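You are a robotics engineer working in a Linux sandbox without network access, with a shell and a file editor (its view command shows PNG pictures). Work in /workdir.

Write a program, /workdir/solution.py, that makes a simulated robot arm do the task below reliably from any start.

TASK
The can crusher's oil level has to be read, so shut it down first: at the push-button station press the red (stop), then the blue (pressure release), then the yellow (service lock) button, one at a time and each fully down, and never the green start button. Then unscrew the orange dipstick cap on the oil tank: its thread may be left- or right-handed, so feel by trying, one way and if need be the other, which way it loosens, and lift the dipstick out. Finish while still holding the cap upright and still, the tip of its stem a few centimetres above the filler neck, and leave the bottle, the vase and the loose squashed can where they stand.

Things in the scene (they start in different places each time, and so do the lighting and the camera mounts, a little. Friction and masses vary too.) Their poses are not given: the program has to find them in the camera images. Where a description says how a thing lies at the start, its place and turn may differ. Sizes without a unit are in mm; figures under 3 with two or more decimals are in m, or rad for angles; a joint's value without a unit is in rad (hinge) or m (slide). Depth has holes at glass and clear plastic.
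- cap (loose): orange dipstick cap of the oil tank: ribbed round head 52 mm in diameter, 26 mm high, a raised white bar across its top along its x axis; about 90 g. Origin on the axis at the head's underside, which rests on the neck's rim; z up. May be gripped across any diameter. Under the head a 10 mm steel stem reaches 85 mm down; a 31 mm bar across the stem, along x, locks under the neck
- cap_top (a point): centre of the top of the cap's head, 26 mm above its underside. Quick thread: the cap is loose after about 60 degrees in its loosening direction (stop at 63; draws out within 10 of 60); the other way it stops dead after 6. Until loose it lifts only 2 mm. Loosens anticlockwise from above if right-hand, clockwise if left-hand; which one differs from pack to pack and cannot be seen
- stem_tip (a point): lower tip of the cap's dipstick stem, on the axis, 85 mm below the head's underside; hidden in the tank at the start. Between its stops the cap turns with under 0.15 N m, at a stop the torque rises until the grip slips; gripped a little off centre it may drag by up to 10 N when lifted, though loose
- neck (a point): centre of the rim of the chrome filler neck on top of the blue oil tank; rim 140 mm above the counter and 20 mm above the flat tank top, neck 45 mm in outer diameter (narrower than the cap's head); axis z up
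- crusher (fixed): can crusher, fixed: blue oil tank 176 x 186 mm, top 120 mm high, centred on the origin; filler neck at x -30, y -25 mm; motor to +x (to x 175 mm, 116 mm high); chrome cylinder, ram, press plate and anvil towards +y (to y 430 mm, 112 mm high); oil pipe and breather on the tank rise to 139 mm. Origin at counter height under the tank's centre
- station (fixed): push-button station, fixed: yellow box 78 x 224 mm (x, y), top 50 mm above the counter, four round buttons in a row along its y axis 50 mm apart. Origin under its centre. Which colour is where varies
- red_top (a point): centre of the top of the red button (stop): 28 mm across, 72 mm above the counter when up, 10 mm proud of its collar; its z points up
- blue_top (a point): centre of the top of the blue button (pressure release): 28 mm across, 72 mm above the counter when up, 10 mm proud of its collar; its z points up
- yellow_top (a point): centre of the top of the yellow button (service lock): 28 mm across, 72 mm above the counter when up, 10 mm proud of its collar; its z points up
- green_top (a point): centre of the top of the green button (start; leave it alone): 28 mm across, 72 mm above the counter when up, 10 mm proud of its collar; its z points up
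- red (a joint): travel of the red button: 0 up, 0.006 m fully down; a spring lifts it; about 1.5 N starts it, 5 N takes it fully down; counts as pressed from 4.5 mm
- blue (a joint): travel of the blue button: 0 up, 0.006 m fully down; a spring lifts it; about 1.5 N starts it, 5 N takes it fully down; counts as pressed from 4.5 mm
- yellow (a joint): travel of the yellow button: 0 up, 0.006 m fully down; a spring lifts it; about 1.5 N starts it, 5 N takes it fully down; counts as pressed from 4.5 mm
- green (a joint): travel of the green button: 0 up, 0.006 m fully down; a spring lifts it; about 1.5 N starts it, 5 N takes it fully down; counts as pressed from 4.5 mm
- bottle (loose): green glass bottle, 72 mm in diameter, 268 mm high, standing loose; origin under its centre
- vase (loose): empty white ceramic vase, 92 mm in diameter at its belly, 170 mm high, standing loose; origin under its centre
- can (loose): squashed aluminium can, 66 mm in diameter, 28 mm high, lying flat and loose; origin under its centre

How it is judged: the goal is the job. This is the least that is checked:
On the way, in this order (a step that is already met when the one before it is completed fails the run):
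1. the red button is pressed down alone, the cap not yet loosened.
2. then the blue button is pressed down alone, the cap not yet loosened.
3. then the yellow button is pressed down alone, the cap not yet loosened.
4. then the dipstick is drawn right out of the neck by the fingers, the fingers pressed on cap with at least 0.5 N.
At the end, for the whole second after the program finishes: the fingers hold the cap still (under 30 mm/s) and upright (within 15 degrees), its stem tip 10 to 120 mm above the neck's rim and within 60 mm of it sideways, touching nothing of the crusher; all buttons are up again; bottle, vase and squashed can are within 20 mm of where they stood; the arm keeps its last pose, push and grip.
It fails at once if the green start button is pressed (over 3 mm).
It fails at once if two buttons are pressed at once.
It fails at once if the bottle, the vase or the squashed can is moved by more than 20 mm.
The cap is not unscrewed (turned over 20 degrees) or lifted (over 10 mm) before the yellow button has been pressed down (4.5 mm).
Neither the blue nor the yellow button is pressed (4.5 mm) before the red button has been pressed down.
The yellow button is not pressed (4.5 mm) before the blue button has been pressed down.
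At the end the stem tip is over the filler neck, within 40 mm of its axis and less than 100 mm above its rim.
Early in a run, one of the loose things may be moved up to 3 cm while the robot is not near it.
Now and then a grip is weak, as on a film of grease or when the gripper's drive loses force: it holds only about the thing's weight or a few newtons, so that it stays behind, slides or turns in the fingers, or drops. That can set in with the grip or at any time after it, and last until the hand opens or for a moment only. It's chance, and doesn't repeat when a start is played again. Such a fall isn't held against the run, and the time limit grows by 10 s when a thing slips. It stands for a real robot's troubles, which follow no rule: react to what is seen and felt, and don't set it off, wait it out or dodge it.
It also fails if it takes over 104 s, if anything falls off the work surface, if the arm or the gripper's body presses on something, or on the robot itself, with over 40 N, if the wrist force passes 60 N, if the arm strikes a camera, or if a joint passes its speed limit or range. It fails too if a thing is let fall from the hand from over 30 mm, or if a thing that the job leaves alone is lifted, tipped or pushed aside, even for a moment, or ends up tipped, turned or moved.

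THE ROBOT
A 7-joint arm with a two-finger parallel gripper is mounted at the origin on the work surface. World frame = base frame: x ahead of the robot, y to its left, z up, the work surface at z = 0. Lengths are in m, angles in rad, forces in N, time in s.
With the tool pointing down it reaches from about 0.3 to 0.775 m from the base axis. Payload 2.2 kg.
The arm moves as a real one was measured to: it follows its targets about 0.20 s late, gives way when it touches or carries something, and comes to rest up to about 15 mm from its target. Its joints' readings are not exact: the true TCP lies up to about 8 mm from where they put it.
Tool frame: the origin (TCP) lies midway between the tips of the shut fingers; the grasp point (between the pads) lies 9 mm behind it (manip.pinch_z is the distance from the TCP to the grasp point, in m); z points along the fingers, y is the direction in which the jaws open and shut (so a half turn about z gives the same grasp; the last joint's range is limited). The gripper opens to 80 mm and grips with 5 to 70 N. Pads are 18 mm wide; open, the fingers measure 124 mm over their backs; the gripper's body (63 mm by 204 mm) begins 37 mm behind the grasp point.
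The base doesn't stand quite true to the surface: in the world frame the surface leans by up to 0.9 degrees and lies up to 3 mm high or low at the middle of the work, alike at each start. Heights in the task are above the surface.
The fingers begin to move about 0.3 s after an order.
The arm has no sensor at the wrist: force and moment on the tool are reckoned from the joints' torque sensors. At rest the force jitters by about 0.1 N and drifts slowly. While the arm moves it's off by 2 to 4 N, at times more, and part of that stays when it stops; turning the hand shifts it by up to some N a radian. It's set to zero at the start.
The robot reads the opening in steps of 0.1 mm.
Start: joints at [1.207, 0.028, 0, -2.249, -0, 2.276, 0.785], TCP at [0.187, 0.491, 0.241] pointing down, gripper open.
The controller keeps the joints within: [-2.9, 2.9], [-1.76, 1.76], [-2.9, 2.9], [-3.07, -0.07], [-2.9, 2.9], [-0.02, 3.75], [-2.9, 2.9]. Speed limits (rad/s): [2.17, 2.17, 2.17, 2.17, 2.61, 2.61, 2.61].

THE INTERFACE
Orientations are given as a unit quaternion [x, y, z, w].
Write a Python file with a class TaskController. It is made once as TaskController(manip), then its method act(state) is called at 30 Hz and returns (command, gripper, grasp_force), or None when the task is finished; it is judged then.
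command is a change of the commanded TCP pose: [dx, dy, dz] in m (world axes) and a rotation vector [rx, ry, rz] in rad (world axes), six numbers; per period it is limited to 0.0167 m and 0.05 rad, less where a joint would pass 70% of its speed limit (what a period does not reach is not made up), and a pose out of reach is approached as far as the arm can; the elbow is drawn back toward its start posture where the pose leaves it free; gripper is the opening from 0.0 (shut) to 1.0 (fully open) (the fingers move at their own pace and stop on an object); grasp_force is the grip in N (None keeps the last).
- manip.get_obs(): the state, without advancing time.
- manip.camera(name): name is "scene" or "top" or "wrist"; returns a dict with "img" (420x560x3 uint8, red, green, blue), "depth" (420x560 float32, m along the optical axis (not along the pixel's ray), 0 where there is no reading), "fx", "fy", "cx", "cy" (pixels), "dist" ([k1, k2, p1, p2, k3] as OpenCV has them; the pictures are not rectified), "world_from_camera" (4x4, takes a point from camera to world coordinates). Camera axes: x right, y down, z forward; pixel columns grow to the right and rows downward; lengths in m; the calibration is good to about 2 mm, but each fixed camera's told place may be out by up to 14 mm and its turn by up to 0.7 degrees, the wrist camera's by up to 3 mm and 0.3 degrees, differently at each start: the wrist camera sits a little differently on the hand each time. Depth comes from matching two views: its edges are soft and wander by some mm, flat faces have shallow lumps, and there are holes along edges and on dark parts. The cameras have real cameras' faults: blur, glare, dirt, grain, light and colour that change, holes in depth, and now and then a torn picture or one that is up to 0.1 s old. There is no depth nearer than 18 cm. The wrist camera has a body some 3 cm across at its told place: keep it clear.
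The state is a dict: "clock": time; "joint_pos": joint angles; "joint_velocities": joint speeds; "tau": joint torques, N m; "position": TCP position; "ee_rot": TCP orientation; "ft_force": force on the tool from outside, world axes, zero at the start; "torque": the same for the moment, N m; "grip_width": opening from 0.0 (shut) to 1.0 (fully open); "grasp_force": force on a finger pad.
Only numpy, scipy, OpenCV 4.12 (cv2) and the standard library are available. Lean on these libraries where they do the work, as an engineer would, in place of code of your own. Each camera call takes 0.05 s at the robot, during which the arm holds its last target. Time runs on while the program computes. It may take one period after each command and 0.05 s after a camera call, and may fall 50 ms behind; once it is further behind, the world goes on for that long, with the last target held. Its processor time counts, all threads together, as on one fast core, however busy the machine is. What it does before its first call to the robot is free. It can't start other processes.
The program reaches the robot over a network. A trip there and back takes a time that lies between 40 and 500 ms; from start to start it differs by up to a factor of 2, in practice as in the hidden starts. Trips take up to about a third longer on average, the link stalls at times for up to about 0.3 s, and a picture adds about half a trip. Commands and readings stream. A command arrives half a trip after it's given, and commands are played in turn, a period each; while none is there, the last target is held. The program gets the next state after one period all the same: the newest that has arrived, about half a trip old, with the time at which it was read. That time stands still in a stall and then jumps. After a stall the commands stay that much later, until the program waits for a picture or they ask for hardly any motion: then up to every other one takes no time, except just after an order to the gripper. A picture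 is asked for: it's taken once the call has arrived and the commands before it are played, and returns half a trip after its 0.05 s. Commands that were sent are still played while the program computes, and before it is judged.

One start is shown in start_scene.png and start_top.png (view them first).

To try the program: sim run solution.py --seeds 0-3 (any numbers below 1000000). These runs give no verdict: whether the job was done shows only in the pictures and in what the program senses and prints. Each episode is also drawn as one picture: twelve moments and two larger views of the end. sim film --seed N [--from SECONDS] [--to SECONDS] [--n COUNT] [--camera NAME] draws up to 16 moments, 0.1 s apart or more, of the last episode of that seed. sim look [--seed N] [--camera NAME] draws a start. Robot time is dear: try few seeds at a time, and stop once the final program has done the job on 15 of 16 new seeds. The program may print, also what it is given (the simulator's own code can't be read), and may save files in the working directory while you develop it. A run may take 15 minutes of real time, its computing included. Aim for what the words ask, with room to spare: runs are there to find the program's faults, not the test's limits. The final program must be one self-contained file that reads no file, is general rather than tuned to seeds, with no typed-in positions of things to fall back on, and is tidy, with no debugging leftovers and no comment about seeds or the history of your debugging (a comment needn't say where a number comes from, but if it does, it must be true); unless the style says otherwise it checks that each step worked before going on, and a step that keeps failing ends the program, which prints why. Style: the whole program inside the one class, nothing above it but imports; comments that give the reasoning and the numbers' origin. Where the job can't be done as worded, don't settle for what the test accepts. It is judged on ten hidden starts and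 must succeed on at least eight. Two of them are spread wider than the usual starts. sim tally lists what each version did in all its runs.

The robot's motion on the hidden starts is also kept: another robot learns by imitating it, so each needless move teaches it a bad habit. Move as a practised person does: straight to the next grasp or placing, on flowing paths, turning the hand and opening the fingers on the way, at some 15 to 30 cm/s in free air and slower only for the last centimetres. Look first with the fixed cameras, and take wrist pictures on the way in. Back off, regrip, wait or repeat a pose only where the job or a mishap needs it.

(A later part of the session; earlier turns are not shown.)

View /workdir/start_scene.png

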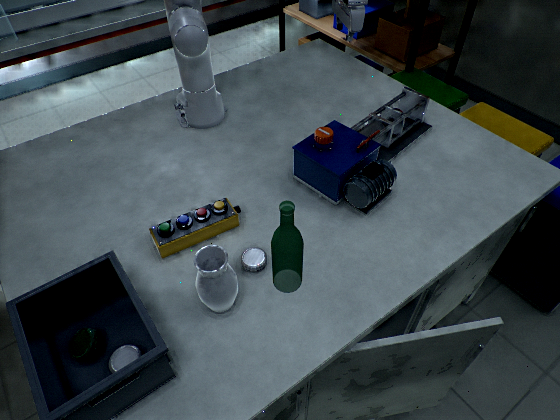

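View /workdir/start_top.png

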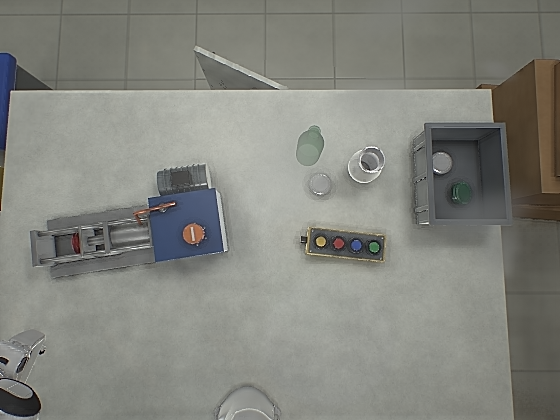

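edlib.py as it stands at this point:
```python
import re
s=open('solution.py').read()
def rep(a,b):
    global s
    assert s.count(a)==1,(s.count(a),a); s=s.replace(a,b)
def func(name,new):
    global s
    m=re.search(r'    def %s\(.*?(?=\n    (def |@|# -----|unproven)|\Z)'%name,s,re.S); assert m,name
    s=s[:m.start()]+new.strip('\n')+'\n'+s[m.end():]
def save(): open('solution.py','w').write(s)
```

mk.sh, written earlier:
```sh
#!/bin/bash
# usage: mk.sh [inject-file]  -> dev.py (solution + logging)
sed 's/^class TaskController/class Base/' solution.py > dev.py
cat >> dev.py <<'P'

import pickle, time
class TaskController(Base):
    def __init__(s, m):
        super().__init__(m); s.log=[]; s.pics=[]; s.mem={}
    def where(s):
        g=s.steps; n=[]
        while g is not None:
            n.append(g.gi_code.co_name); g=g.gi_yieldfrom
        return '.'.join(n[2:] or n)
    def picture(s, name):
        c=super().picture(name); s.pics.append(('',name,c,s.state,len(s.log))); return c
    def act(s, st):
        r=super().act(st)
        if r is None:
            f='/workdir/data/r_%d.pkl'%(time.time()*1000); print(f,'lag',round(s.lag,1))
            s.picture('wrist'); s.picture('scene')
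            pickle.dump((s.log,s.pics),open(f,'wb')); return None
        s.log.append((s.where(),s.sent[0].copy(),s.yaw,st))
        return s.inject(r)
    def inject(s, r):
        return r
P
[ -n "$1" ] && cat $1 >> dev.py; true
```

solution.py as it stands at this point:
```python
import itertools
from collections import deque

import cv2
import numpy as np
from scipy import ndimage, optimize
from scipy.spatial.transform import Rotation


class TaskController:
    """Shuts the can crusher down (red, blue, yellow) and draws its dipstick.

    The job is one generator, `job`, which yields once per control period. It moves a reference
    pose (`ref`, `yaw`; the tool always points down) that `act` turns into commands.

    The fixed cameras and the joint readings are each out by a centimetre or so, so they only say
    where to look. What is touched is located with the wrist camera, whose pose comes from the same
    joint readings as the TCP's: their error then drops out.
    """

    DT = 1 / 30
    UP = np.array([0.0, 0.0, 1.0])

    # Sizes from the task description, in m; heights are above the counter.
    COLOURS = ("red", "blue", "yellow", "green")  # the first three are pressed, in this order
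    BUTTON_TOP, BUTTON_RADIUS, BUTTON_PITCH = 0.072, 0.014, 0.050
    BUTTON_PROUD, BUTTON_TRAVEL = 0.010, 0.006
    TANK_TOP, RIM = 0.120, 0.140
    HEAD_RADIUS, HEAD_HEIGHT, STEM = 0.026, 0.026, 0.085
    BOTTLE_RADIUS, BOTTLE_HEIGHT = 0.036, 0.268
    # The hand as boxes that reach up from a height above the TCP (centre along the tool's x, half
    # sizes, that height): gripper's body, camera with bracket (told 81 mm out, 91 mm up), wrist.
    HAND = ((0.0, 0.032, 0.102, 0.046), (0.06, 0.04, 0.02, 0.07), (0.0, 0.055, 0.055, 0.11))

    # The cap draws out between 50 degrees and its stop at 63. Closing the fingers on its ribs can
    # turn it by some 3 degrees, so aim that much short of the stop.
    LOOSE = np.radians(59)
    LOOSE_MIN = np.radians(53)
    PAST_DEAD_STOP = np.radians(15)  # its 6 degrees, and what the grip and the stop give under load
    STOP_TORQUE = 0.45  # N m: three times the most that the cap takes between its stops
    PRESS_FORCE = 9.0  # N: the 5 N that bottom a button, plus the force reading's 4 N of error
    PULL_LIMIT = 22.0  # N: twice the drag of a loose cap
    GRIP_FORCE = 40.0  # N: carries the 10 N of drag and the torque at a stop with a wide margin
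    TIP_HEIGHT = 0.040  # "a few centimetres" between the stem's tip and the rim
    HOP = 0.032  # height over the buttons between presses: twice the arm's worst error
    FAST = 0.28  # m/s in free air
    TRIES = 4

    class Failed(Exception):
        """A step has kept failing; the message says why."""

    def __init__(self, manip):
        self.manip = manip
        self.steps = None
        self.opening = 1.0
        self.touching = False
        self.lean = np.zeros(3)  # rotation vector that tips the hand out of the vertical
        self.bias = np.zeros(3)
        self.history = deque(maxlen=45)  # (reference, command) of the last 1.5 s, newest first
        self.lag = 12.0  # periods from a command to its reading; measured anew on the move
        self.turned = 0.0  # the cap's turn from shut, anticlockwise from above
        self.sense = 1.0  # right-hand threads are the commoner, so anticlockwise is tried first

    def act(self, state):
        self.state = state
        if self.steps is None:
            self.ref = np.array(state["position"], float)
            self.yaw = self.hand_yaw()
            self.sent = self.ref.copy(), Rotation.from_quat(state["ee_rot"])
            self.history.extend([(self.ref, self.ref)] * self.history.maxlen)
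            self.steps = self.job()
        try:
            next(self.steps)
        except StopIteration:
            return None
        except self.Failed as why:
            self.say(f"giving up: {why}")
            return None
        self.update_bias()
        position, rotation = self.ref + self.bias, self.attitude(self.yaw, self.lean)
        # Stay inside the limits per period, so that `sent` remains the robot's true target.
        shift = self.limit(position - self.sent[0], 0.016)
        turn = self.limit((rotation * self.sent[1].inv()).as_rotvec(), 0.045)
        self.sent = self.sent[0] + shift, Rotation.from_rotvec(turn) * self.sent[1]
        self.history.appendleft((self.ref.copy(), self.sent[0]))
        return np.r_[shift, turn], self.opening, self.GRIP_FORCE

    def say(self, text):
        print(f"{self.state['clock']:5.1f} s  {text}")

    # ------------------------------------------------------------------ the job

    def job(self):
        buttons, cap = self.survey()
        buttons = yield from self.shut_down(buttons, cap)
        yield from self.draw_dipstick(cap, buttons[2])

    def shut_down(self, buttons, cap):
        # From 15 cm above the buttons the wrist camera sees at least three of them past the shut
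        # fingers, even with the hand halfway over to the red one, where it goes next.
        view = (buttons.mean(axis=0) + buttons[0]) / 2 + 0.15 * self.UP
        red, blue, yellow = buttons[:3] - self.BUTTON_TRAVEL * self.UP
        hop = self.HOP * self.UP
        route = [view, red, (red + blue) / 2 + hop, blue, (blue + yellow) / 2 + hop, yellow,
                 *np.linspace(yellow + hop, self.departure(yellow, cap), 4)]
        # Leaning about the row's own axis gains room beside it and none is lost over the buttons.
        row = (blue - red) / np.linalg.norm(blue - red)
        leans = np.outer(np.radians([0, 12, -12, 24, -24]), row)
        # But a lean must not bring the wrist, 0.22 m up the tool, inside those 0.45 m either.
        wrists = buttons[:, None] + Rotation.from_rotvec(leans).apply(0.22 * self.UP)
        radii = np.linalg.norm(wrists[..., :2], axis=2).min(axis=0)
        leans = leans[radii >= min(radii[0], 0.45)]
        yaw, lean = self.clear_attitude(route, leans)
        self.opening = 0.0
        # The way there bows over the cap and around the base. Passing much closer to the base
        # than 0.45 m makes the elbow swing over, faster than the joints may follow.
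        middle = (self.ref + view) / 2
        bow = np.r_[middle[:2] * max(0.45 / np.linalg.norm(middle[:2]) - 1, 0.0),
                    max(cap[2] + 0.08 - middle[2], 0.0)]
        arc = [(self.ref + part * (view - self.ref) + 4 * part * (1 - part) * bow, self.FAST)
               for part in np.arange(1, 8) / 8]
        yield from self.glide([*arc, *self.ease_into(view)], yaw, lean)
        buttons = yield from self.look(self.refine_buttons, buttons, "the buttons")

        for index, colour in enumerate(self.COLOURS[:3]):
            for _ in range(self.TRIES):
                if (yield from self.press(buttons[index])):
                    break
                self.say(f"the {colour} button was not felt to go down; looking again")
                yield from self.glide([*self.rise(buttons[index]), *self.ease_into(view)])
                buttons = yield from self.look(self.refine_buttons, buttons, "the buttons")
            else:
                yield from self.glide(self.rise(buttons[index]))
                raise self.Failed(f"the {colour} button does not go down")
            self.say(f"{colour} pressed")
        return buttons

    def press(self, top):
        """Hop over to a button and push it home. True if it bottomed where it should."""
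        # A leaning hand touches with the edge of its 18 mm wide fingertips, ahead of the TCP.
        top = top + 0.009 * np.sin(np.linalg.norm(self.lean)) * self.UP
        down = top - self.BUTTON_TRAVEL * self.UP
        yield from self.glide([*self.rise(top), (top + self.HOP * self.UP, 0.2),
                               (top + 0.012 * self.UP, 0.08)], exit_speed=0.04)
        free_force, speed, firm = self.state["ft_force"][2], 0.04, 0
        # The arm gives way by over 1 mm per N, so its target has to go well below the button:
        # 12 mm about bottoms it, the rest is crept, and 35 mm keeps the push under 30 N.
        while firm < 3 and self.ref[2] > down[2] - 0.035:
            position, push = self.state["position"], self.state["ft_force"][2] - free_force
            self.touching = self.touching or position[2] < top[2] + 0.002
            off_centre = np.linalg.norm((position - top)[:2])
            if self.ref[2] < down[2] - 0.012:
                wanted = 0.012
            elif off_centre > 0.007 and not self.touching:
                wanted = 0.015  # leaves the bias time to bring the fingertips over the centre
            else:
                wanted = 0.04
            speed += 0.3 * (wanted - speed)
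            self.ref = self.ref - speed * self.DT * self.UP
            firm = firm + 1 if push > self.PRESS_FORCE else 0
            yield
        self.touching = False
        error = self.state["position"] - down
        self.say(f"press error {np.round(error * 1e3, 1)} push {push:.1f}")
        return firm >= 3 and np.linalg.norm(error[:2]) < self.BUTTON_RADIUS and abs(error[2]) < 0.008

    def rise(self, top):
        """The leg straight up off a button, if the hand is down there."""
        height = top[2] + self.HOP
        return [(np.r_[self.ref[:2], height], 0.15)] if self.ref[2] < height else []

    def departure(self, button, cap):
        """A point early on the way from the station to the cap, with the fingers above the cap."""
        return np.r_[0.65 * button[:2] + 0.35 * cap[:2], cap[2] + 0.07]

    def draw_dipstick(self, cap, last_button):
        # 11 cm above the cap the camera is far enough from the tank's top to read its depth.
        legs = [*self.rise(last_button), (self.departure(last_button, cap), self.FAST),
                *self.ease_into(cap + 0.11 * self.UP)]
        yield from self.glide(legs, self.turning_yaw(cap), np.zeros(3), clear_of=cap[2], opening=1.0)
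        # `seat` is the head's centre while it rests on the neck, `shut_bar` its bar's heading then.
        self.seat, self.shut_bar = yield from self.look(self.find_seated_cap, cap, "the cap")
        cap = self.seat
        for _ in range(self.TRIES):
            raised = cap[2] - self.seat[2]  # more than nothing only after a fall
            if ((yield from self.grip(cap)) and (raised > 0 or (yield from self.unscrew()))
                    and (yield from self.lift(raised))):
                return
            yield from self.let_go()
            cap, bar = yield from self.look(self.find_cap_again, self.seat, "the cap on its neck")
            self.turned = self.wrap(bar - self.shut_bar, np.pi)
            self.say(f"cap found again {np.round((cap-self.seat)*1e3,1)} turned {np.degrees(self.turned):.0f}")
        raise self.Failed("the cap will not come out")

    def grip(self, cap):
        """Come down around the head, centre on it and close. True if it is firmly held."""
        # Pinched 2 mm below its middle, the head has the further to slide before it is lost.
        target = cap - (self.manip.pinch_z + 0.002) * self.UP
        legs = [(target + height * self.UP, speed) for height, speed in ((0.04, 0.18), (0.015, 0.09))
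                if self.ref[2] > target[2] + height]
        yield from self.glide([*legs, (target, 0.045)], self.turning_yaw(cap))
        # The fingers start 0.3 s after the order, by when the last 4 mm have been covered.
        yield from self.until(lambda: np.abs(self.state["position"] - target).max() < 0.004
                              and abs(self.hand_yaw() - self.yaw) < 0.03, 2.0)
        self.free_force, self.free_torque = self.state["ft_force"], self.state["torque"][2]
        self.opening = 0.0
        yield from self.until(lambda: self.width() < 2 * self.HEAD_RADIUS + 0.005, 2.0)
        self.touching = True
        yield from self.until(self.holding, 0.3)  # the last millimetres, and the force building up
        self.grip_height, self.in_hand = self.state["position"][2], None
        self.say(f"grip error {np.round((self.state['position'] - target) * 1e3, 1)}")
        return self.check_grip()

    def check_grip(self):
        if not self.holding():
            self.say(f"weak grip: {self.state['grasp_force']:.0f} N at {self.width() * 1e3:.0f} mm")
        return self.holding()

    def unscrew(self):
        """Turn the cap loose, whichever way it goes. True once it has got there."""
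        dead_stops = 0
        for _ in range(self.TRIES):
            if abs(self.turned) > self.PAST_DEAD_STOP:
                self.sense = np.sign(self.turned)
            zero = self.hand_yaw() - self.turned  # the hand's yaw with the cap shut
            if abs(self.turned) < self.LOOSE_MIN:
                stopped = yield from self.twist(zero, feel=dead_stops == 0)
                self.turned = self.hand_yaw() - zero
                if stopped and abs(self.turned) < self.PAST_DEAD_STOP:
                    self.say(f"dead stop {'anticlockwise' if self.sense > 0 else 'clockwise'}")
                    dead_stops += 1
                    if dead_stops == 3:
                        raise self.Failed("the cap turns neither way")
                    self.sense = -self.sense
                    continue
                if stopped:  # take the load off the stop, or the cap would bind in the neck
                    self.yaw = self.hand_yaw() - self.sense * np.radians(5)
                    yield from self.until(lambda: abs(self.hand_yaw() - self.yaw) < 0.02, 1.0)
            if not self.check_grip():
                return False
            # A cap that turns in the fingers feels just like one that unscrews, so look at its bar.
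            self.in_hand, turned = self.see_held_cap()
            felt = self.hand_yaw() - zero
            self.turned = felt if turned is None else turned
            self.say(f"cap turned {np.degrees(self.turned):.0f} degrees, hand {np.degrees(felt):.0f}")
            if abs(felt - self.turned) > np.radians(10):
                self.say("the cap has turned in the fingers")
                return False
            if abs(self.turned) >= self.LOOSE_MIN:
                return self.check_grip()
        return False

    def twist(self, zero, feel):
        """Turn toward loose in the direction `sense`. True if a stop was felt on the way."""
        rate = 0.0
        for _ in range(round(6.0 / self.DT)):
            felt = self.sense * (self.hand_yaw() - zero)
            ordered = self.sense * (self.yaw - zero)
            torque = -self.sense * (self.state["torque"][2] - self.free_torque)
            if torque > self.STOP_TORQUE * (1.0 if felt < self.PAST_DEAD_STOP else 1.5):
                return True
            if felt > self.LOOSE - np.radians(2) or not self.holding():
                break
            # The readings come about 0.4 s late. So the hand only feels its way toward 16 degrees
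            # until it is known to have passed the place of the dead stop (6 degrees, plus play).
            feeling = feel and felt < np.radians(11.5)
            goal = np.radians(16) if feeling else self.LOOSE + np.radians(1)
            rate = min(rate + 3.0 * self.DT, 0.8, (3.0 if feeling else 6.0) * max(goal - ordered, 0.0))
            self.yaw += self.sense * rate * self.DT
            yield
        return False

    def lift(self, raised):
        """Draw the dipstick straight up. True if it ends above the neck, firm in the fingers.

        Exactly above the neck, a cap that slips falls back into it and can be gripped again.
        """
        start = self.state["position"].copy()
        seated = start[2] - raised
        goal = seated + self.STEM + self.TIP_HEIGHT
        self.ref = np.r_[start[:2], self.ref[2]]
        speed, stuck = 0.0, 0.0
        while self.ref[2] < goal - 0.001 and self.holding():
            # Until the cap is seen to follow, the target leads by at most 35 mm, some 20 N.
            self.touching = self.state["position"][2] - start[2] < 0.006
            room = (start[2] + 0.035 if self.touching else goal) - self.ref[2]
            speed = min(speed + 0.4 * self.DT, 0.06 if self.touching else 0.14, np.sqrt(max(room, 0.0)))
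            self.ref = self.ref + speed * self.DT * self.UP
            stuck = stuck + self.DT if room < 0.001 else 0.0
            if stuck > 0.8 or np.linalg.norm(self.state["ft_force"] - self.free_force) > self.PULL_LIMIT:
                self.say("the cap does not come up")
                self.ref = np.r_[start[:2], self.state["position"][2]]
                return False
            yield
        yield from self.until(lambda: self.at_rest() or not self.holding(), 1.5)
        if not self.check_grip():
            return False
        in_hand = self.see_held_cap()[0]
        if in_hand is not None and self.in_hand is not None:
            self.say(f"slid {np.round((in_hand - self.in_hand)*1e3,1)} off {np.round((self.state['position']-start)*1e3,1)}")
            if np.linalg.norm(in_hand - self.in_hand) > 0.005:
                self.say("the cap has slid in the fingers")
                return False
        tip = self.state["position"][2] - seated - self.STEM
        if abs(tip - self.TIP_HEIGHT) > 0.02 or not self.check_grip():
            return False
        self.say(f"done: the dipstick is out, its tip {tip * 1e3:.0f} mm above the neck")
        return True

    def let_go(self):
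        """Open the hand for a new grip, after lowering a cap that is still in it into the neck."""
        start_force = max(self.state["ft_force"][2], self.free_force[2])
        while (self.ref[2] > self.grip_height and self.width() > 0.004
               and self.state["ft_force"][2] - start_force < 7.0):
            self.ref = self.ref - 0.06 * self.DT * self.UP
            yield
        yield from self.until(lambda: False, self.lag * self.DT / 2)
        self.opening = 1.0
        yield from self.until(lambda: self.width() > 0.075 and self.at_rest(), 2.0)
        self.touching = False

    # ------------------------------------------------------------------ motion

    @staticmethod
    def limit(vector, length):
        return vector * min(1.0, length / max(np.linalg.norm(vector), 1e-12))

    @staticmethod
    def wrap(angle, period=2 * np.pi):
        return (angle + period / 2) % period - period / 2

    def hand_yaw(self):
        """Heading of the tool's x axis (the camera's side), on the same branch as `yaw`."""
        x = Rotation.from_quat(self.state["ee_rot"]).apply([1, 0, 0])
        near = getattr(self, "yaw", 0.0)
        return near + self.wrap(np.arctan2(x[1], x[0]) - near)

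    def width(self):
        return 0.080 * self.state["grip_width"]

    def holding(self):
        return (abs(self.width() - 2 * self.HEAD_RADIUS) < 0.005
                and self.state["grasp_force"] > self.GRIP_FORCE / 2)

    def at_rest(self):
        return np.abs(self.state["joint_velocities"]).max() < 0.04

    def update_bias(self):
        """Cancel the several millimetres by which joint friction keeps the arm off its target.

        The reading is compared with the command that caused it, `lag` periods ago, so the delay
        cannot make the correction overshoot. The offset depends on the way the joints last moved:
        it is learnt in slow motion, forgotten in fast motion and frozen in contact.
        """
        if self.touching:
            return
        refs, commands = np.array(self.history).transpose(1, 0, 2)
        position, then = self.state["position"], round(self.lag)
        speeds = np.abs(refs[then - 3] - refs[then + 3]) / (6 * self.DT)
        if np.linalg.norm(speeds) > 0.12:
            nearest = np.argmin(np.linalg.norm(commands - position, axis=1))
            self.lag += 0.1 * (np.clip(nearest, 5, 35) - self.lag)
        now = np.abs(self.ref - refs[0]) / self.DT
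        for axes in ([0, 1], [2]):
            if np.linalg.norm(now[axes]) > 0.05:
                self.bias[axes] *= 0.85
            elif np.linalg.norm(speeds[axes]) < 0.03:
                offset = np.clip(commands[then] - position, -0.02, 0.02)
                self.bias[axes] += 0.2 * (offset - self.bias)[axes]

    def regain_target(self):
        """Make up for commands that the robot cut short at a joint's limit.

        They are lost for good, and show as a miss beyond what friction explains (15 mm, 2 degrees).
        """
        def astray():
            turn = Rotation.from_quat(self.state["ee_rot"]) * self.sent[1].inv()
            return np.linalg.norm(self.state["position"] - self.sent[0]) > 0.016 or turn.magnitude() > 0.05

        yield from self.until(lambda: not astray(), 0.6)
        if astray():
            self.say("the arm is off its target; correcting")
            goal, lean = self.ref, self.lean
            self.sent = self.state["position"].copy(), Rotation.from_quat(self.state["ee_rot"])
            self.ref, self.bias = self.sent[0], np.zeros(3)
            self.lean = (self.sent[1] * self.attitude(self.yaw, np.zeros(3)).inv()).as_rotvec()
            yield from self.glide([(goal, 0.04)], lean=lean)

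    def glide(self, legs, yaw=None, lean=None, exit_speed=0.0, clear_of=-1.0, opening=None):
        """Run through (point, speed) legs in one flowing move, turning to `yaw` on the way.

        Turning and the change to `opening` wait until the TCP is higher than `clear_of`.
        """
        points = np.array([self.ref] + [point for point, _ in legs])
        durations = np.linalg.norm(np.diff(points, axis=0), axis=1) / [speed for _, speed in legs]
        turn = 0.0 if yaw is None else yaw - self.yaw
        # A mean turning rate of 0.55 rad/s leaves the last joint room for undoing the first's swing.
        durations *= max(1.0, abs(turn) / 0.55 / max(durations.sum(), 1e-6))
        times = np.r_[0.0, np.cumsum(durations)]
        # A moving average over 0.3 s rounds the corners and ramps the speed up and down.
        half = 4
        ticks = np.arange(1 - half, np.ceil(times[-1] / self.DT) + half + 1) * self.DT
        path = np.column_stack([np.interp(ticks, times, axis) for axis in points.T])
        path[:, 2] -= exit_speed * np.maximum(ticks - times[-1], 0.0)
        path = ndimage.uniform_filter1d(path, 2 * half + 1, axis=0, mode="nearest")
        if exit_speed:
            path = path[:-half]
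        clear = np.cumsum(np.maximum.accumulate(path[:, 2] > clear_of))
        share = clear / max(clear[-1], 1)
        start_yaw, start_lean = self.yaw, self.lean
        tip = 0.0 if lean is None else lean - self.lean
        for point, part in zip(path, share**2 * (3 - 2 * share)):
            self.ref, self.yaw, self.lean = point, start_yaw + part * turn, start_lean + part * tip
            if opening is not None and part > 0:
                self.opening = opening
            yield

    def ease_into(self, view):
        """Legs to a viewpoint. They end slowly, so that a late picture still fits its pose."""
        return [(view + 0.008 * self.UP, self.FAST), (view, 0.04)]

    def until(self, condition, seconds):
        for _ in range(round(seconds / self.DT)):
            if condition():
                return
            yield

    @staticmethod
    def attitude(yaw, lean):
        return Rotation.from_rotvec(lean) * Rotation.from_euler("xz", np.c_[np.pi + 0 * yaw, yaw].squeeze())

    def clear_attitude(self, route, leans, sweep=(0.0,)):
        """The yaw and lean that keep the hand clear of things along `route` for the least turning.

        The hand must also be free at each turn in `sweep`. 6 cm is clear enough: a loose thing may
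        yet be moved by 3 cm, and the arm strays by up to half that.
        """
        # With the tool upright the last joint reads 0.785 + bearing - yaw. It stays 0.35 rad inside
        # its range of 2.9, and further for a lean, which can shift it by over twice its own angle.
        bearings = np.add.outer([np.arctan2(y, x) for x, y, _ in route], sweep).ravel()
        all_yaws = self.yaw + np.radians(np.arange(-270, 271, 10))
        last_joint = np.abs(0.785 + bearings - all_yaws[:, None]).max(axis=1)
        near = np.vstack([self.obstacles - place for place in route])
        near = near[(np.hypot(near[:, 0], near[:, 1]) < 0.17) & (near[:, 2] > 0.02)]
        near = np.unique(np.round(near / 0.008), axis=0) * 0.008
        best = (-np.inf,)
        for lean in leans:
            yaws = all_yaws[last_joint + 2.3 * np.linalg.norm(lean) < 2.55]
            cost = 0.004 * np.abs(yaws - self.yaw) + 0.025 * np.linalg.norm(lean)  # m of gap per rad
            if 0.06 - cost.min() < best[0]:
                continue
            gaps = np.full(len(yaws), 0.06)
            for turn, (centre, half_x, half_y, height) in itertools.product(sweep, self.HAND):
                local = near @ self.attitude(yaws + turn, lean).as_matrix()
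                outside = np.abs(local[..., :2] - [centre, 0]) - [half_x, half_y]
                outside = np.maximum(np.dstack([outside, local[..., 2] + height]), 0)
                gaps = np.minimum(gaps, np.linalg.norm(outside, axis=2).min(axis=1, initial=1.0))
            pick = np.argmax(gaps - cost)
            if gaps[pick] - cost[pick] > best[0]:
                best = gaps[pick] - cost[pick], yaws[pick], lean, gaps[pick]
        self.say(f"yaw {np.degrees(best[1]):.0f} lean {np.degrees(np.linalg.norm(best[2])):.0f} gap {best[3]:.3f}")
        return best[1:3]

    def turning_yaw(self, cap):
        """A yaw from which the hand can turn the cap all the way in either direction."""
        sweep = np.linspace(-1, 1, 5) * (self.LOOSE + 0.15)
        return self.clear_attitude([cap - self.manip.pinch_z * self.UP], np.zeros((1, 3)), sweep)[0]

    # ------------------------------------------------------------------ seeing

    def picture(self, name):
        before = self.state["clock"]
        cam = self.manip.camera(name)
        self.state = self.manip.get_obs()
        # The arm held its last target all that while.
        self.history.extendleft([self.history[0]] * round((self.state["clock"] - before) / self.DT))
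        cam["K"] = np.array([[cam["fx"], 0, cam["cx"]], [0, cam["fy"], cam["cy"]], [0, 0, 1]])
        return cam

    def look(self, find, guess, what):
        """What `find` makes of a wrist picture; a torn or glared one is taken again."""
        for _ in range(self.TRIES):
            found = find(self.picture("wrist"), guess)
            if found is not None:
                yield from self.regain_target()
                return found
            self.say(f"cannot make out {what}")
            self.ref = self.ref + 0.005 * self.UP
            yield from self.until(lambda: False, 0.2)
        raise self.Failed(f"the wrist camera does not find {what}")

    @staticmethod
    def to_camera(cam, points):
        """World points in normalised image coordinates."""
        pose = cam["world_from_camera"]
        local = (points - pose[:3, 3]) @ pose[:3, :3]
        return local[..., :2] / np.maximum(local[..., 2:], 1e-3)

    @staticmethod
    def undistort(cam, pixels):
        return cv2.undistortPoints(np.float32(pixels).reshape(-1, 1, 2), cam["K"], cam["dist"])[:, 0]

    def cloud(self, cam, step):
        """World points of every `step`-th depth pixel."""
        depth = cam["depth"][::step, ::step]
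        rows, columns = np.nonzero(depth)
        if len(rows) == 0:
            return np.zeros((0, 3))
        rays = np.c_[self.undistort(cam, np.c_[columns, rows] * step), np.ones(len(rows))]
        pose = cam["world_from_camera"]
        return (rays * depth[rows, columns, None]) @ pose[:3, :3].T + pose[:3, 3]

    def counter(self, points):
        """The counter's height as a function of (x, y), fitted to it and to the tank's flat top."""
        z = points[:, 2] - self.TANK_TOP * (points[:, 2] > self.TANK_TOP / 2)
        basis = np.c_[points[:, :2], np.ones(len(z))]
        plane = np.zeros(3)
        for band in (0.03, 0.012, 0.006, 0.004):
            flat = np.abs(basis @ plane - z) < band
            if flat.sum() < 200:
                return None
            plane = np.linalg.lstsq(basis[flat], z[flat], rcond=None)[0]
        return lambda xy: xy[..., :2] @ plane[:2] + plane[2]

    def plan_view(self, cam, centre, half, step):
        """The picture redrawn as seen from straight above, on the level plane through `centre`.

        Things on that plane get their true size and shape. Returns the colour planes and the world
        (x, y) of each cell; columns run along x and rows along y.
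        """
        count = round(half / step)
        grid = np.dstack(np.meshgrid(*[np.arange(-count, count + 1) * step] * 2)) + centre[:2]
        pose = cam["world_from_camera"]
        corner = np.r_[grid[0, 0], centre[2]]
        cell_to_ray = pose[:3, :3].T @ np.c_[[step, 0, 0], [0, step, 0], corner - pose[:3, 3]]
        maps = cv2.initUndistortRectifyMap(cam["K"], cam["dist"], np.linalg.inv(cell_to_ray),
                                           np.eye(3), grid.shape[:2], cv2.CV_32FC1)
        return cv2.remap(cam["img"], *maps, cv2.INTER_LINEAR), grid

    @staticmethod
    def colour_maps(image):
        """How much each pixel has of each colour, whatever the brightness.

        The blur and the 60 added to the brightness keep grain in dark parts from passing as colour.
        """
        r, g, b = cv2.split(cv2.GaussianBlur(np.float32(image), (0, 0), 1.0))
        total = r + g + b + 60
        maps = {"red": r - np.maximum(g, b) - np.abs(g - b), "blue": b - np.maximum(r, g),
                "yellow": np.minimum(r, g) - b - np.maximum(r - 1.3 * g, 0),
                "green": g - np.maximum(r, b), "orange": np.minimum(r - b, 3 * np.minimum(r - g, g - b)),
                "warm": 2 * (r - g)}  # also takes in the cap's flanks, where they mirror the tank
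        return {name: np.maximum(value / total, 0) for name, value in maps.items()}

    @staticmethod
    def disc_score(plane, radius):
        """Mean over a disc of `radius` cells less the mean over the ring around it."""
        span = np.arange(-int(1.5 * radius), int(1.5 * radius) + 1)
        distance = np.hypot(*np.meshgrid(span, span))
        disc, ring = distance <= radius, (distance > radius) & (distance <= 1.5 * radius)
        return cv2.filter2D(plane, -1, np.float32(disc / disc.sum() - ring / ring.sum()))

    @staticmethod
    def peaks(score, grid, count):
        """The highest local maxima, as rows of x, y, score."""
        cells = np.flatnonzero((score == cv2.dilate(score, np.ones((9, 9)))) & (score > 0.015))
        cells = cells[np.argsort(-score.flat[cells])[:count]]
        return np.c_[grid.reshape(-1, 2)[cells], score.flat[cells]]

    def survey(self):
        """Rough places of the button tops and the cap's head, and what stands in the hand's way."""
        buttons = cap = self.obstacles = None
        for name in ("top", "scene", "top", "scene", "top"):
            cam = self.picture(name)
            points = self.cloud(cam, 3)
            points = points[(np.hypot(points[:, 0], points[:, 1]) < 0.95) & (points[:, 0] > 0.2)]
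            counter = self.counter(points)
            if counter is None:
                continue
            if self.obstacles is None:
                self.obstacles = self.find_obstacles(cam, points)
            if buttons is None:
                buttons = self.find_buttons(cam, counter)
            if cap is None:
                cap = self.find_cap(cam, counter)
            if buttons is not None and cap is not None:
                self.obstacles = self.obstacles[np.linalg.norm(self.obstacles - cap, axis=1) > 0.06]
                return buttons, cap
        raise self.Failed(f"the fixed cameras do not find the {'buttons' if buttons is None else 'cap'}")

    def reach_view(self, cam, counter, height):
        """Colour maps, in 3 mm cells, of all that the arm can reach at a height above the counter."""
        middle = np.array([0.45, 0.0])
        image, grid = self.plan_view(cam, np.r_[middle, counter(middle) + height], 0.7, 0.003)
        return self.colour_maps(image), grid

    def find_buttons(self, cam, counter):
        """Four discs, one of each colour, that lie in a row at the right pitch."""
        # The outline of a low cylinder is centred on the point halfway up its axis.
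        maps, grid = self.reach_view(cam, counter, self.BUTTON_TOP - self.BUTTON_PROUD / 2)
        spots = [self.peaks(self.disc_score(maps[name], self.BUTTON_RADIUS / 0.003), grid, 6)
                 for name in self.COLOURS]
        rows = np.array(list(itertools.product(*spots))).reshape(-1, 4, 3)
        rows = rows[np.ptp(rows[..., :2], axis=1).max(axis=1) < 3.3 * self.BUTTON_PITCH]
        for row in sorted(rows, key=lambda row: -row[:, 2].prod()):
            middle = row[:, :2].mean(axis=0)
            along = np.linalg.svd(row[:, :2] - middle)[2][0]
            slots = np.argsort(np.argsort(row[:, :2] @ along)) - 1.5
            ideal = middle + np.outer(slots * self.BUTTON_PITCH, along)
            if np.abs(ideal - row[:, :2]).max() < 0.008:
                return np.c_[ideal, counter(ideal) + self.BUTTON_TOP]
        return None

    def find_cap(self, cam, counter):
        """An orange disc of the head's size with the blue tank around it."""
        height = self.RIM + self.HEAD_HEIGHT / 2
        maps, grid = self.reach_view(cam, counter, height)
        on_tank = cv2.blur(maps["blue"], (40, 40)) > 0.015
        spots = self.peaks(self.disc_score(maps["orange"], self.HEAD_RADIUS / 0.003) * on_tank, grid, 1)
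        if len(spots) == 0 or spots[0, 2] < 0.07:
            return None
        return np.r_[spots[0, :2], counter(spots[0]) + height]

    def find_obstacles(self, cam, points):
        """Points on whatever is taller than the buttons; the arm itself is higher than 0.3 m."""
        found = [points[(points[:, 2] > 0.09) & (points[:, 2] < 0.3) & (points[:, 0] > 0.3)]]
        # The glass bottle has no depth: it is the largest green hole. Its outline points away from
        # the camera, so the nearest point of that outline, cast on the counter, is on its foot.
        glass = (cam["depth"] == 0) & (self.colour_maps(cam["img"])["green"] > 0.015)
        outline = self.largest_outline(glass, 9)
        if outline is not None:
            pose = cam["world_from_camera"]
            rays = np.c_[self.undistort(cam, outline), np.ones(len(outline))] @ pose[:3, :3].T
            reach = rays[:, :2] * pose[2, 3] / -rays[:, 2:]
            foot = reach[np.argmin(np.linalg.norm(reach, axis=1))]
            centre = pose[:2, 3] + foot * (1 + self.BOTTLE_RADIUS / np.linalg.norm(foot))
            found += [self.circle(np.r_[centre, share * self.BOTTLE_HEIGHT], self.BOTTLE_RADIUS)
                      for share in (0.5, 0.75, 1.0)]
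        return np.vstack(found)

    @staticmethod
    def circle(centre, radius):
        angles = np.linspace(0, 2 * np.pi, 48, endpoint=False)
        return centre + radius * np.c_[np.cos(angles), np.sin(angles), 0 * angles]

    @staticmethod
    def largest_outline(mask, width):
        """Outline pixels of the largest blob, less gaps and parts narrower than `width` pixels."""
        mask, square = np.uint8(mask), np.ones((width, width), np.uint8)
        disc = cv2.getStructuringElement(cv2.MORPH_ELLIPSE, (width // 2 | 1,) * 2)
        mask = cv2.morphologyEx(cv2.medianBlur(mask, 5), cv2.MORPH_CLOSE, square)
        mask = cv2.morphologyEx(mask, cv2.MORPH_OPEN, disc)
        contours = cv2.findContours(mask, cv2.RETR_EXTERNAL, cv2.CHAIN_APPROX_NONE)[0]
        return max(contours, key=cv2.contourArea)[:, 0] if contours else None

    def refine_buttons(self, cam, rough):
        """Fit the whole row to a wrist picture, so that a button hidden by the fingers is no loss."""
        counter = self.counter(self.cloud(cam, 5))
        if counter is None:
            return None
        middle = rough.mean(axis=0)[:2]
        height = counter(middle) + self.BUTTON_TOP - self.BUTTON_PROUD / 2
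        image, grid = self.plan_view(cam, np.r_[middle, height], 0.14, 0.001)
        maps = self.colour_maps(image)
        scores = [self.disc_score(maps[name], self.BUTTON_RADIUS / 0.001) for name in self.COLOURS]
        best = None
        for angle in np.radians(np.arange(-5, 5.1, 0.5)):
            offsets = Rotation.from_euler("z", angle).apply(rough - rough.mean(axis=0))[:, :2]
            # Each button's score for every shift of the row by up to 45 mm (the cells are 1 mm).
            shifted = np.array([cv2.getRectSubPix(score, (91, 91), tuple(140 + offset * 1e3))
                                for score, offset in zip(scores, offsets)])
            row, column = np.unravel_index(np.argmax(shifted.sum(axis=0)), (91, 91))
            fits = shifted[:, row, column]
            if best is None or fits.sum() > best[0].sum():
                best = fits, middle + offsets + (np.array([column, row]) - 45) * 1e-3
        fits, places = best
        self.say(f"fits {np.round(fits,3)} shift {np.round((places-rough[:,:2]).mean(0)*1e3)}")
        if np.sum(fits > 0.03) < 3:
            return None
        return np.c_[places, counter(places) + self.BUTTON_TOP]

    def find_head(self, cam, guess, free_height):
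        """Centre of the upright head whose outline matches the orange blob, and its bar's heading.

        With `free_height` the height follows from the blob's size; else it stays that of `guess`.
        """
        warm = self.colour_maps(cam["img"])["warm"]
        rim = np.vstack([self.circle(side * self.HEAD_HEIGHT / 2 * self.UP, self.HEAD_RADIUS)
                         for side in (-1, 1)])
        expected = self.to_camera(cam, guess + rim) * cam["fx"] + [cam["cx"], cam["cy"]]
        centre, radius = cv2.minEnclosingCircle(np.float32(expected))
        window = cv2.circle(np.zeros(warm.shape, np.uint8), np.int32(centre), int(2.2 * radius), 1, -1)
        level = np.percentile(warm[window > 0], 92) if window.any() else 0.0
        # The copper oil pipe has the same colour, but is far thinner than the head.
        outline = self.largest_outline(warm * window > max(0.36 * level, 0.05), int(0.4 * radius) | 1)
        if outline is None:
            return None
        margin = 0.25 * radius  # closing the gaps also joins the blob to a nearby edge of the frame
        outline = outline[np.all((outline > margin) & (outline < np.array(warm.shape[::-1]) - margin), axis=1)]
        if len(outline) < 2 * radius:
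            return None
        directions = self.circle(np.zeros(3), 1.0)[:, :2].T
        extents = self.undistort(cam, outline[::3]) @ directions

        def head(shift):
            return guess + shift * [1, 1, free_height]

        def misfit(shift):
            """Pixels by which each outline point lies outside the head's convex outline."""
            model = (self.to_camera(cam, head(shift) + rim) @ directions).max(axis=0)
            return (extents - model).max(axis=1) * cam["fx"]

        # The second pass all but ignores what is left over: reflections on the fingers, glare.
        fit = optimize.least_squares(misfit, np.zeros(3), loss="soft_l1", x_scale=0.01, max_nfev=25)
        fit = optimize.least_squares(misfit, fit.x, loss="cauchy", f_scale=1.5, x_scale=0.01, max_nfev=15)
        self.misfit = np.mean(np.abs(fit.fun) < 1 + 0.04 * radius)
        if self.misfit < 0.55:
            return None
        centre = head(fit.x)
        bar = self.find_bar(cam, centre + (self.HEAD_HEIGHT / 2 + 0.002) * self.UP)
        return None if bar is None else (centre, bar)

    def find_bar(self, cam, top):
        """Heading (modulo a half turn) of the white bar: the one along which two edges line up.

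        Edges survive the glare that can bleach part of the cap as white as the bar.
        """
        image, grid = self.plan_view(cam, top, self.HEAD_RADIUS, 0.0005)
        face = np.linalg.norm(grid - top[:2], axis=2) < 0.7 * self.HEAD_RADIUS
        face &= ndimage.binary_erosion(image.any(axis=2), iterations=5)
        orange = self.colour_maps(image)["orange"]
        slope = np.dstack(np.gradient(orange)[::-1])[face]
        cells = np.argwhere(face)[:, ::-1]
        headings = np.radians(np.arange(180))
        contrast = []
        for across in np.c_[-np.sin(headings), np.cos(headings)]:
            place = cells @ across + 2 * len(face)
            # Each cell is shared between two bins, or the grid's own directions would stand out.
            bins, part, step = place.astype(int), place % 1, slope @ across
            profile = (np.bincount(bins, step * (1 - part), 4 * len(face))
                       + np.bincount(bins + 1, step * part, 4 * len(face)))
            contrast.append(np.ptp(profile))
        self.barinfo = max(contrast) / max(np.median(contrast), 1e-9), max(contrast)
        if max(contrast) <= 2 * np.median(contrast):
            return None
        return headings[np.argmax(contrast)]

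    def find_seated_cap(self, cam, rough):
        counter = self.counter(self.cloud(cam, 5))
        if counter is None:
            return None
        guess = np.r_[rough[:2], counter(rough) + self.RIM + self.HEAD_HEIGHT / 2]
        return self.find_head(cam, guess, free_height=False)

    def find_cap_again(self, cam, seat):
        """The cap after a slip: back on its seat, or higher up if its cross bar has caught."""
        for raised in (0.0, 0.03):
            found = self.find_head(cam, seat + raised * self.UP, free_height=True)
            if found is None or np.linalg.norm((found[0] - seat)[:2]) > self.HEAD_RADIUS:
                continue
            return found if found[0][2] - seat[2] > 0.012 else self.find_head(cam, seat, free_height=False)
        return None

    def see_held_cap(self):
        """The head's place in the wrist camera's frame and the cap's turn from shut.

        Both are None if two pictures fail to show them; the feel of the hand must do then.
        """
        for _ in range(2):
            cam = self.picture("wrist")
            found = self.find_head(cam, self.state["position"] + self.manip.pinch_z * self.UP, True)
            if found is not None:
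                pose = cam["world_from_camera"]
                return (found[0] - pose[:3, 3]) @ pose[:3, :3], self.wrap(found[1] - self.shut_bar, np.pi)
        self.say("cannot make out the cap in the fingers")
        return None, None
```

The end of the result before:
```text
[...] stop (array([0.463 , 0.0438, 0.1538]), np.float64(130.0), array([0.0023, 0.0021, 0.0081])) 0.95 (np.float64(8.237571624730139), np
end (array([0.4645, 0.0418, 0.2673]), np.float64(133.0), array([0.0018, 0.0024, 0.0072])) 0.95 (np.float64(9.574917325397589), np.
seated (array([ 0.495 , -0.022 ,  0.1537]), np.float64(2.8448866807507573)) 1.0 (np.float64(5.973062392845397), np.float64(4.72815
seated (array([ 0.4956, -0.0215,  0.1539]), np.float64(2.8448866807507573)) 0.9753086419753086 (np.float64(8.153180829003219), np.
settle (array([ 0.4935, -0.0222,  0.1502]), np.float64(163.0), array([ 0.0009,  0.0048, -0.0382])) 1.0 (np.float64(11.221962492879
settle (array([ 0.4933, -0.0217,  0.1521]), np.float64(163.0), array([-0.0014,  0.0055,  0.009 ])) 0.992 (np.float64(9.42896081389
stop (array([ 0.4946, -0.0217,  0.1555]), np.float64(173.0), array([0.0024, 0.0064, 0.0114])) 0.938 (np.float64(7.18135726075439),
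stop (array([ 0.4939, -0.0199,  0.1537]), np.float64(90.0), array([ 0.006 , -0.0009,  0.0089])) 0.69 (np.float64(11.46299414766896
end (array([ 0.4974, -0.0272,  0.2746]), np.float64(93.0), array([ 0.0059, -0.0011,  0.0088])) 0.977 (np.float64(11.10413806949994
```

```bash
cd /workdir; cat > ed6.py <<'E'
from edlib import *
rep('iterations=5','iterations=9')
rep('''                return (found[0] - pose[:3, 3]) @ pose[:3, :3], self.wrap(found[1] - self.shut_bar, np.pi)''',
'''                sight = (found[0] - pose[:3, 3]) @ pose[:3, :3]
                return sight / np.linalg.norm(sight), self.wrap(found[1] - self.shut_bar, np.pi)''')
rep("The head's place in the wrist camera's frame and","The wrist camera's line of sight to the head, and")
rep('''            self.say(f"slid {np.round((in_hand - self.in_hand)*1e3,1)} off''','''            self.say(f"slid {np.linalg.norm(in_hand - self.in_hand):.3f} off''')
rep('''            if np.linalg.norm(in_hand - self.in_hand) > 0.005:
''','''            if np.linalg.norm(in_hand - self.in_hand) > 0.035:  # rad; a slide of about 6 mm
''')
save()
E
python3 ed6.py; python3 t3.py 2 | head -4
cat > iA.py <<'E'
    def inject(s,r):
        w=s.where()
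        if 'twist' in w and 'done' not in s.mem and abs(s.yaw-s.mem.setdefault('y',s.yaw))>.02: s.mem['on']=1
        if s.opening==1 and s.mem.get('on'): s.mem['on']=0; s.mem['done']=1
        return (r[0],.69,r[2]) if s.mem.get('on') else r
    def holding(s): return bool(s.mem.get('on')) or super().holding()
E
cat > iB.py <<'E'
    def inject(s,r):
        if 'lift' in s.where() and s.ref[2]>s.grip_height+.04: s.mem['n']=s.mem.get('n',0)+1
        return (r[0],.67,r[2]) if 0<s.mem.get('n',0)<9 else r
E
cat > iC.py <<'E'
    def lift(s,raised):
        ok=yield from super().lift(raised)
        if s.mem: return ok
        s.mem['x']=1
        yield from s.glide([(s.ref-[0,0,.02],.05)],s.yaw-s.sense*.6); yield from s.until(lambda:0,.4)
        s.opening=.67; yield from s.until(lambda:0,.7); s.opening=0; yield from s.until(lambda:0,1.2)
        s.picture('scene')
        return False
E
cat > iD.py <<'E'
    def inject(s,r):
        if 'lift' in s.where() and s.ref[2]>s.grip_height+.09 and 'on' not in s.mem: s.mem['on']=1
        if s.opening==1 and s.mem.get('on'): s.mem['on']=0
        return (r[0],r[1],5.) if s.mem.get('on') else r
E
for x in "A 6" "B 10" "C 11-12" "D 13"; do set -- $x; ./mk.sh i$1.py; sim run dev.py --seeds $2 | grep -v " pressed"; done
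```

```text
data/r_1799225525294.pkl
  13.2 (array([  3.9,  12.1, 103.5]), 'bar-yaw -78.8') misfit 0.988 [7.1 7.7] w 80.0 f 0.0
  18.5 (array([  0.2,   0.5, -13.5]), 'bar-yaw -80.5') misfit 0.912 [6.4 8.8] w 51.1 f 39.6
  20.7 (array([  0.6,   0.5, -14.7]), 'bar-yaw -80.2') misfit 0.870 [ 7.  10.3] w 51.1 f 39.7
seed 6: ran (31.09 s, 0.43 s of it while the program computed)
  peaks (forces smoothed over 0.04 s; joint_speed as a share of its limit): {'wrist_N': 16.7, 'joint_speed': 0.52}
  printed:
      0.2 s  yaw 79 lean 24 gap 0.031
      4.7 s  fits [0.228 0.113 0.158 0.125] shift [ 2. -2.]
      7.2 s  press error [ 0.8 -0.3 -1.1] push 10.8
      9.9 s  press error [-2.   0.6 -0.3] push 9.8
     12.2 s  press error [-2.2  0.1  0.1] push 9.2
     12.2 s  yaw 79 lean 0 gap 0.060
     15.0 s  yaw 79 lean 0 gap 0.060
     17.3 s  grip error [ 0.  -0.4 -0.6]
     20.5 s  cap turned 5 degrees, hand 59
     20.5 s  the cap has turned in the fingers
     22.1 s  cap found again [-0.2  0.4  0. ] turned 5
     22.1 s  yaw 130 lean 0 gap 0.060
     24.0 s  grip error [ 0.2 -0.9 -1.6]
     24.5 s  dead stop anticlockwise
     27.0 s  cap turned -59 degrees, hand -59
     29.1 s  slid 0.002 off [  0.3   0.8 119.6]
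     29.1 s  done: the dipstick is out, its tip 35 mm above the neck
    /workdir/data/r_1799226510070.pkl lag 12.7
seed 6 drawn, picture: /workdir/pics/film_20_6.png
1 run
seed 10: ran (37.48 s, 0.53 s of it while the program computed)
  peaks (forces smoothed over 0.04 s; joint_speed as a share of its limit): {'wrist_N': 16.55, 'joint_speed': 0.36}
  printed:
      0.2 s  yaw -31 lean 24 gap 0.055
      4.5 s  fits [0.247 0.156 0.151 0.109] shift [ 7. -6.]
      6.9 s  press error [0.9 0.3 1.4] push 11.4
      9.1 s  press error [-2.3 -1.6  1.9] push 12.2
     11.3 s  press error [-2.8 -1.1  2.5] push 12.0
     11.3 s  yaw -21 lean 0 gap 0.060
     14.1 s  yaw -21 lean 0 gap 0.060
     16.4 s  grip error [ 1.2 -1.4 -0.4]
     17.3 s  dead stop anticlockwise
     19.8 s  cap turned -56 degrees, hand -59
     21.2 s  weak grip: 0 N at 52 mm
     23.8 s  cap found again [-1.9 -0.5  0. ] turned -55
     23.8 s  yaw -21 lean 0 gap 0.060
     27.2 s  grip error [ 0.5 -1.8  0.2]
     27.5 s  cap turned 84 degrees, hand -55
     27.5 s  the cap has turned in the fingers
     28.8 s  cap found again [-7.6  7.9  0. ] turned 68
     28.8 s  yaw -21 lean 0 gap 0.060
     30.3 s  grip error [ 1.  -4.4 -2.7]
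     30.6 s  cap turned -75 degrees, hand 68
     30.6 s  the cap has turned in the fingers
     32.0 s  cap found again [-7.9  7.1  0. ] turned -70
     32.0 s  yaw -21 lean 0 gap 0.060
     33.2 s  grip error [ 0.7 -0.5 -0.2]
     33.5 s  cap turned -70 degrees, hand -70
     35.5 s  slid 0.004 off [ -3.4  -0.8 118.2]
     35.5 s  done: the dipstick is out, its tip 33 mm above the neck
    /workdir/data/r_1799226587653.pkl lag 12.6
seed 10 drawn, picture: /workdir/pics/film_21_10.png
1 run
seed 11: ran (32.66 s, 0.31 s of it while the program computed)
  peaks (forces smoothed over 0.04 s; joint_speed as a share of its limit): {'wrist_N': 16.91, 'joint_speed': 0.34}
  printed:
      0.5 s  yaw 99 lean 0 gap 0.046
      4.6 s  fits [0.181 0.133 0.148 0.14 ] shift [19. -7.]
      6.8 s  press error [1.5 0.8 0.7] push 12.9
      9.1 s  press error [-0.3  1.9 -0. ] push 12.1
     11.6 s  press error [-1.3  1.1  1.8] push 10.5
     11.6 s  yaw 99 lean 0 gap 0.060
     14.1 s  yaw 99 lean 0 gap 0.060
     16.3 s  grip error [-0.  -0.3  0.2]
     19.0 s  cap turned 56 degrees, hand 58
     21.1 s  slid 0.006 off [  0.3  -0.6 119. ]
     21.1 s  done: the dipstick is out, its tip 34 mm above the neck
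     26.6 s  cap found again [ 4.  21.9  0. ] turned 69
     26.6 s  yaw 125 lean 0 gap 0.060
     28.7 s  grip error [-0.2 -0.1 -0.6]
     28.9 s  cap turned 65 degrees, hand 69
     30.9 s  slid 0.011 off [ 4.000e-01 -1.000e-01  1.185e+02]
     30.9 s  done: the dipstick is out, its tip 34 mm above the neck
    /workdir/data/r_1799226679528.pkl lag 10.7
seed 12: ran (30.41 s, 0.23 s of it while the program computed)
  peaks (forces smoothed over 0.04 s; joint_speed as a share of its limit): {'wrist_N': 16.87, 'joint_speed': 0.3}
  printed:
      0.2 s  yaw 69 lean 0 gap 0.060
      4.2 s  fits [0.225 0.163 0.17  0.148] shift [  4. -14.]
      6.7 s  press error [ 0.9  0.9 -1.5] push 13.1
      8.9 s  press error [-1.2  0.4 -0.5] push 11.7
     11.1 s  press error [-1.2  0.5  0.3] push 10.9
     11.1 s  yaw 69 lean 0 gap 0.060
     14.1 s  yaw 69 lean 0 gap 0.060
     16.4 s  grip error [ 0.7  0.1 -0.5]
     19.1 s  cap turned 56 degrees, hand 58
     21.3 s  slid 0.002 off [ -0.5  -0.3 118.5]
     21.3 s  done: the dipstick is out, its tip 34 mm above the neck
     27.0 s  cannot make out the cap on its neck
     27.4 s  cannot make out the cap on its neck
     27.9 s  cannot make out the cap on its neck
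     28.4 s  cannot make out the cap on its neck
     28.6 s  giving up: the wrist camera does not find the cap on its neck
    /workdir/data/r_1799226671944.pkl lag 11.8
seed 11 drawn, picture: /workdir/pics/film_23_11.png
seed 12 drawn, picture: /workdir/pics/film_23_12.png
2 run
seed 13: ran (33.5 s, 0.5 s of it while the program computed)
  peaks (forces smoothed over 0.04 s; joint_speed as a share of its limit): {'wrist_N': 14.89, 'joint_speed': 0.49}
  printed:
      0.1 s  yaw 79 lean 24 gap 0.037
      4.3 s  fits [0.261 0.118 0.155 0.135] shift [ -6. -16.]
      6.4 s  press error [ 2.8  0.9 -0.1] push 11.2
      9.1 s  press error [-0.5  0.9 -1.1] push 9.5
     11.9 s  press error [-2.9 -1.   0.6] push 9.4
     11.9 s  yaw 79 lean 0 gap 0.060
     14.6 s  yaw 79 lean 0 gap 0.060
     16.8 s  grip error [-1.9  1.2 -0. ]
     19.5 s  cap turned 57 degrees, hand 58
     20.3 s  the cap does not come up
     21.8 s  cap found again [-3.3  0.9  0. ] turned 59
     21.8 s  yaw 129 lean 0 gap 0.060
     23.5 s  grip error [-0.3 -0.3  0.4]
     23.9 s  cap turned 60 degrees, hand 59
     25.3 s  weak grip: 5 N at 52 mm
     28.3 s  cap found again [-2.1  1.6  0. ] turned 60
     28.3 s  yaw 129 lean 0 gap 0.060
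     29.5 s  grip error [-1.  -0.3 -1.8]
     29.7 s  cap turned 60 degrees, hand 60
     31.7 s  slid 0.001 off [-1.000e-01 -4.000e-01  1.188e+02]
     31.7 s  done: the dipstick is out, its tip 34 mm above the neck
    /workdir/data/r_1799226756130.pkl lag 11.2
seed 13 drawn, picture: /workdir/pics/film_24_13.png
1 run
```

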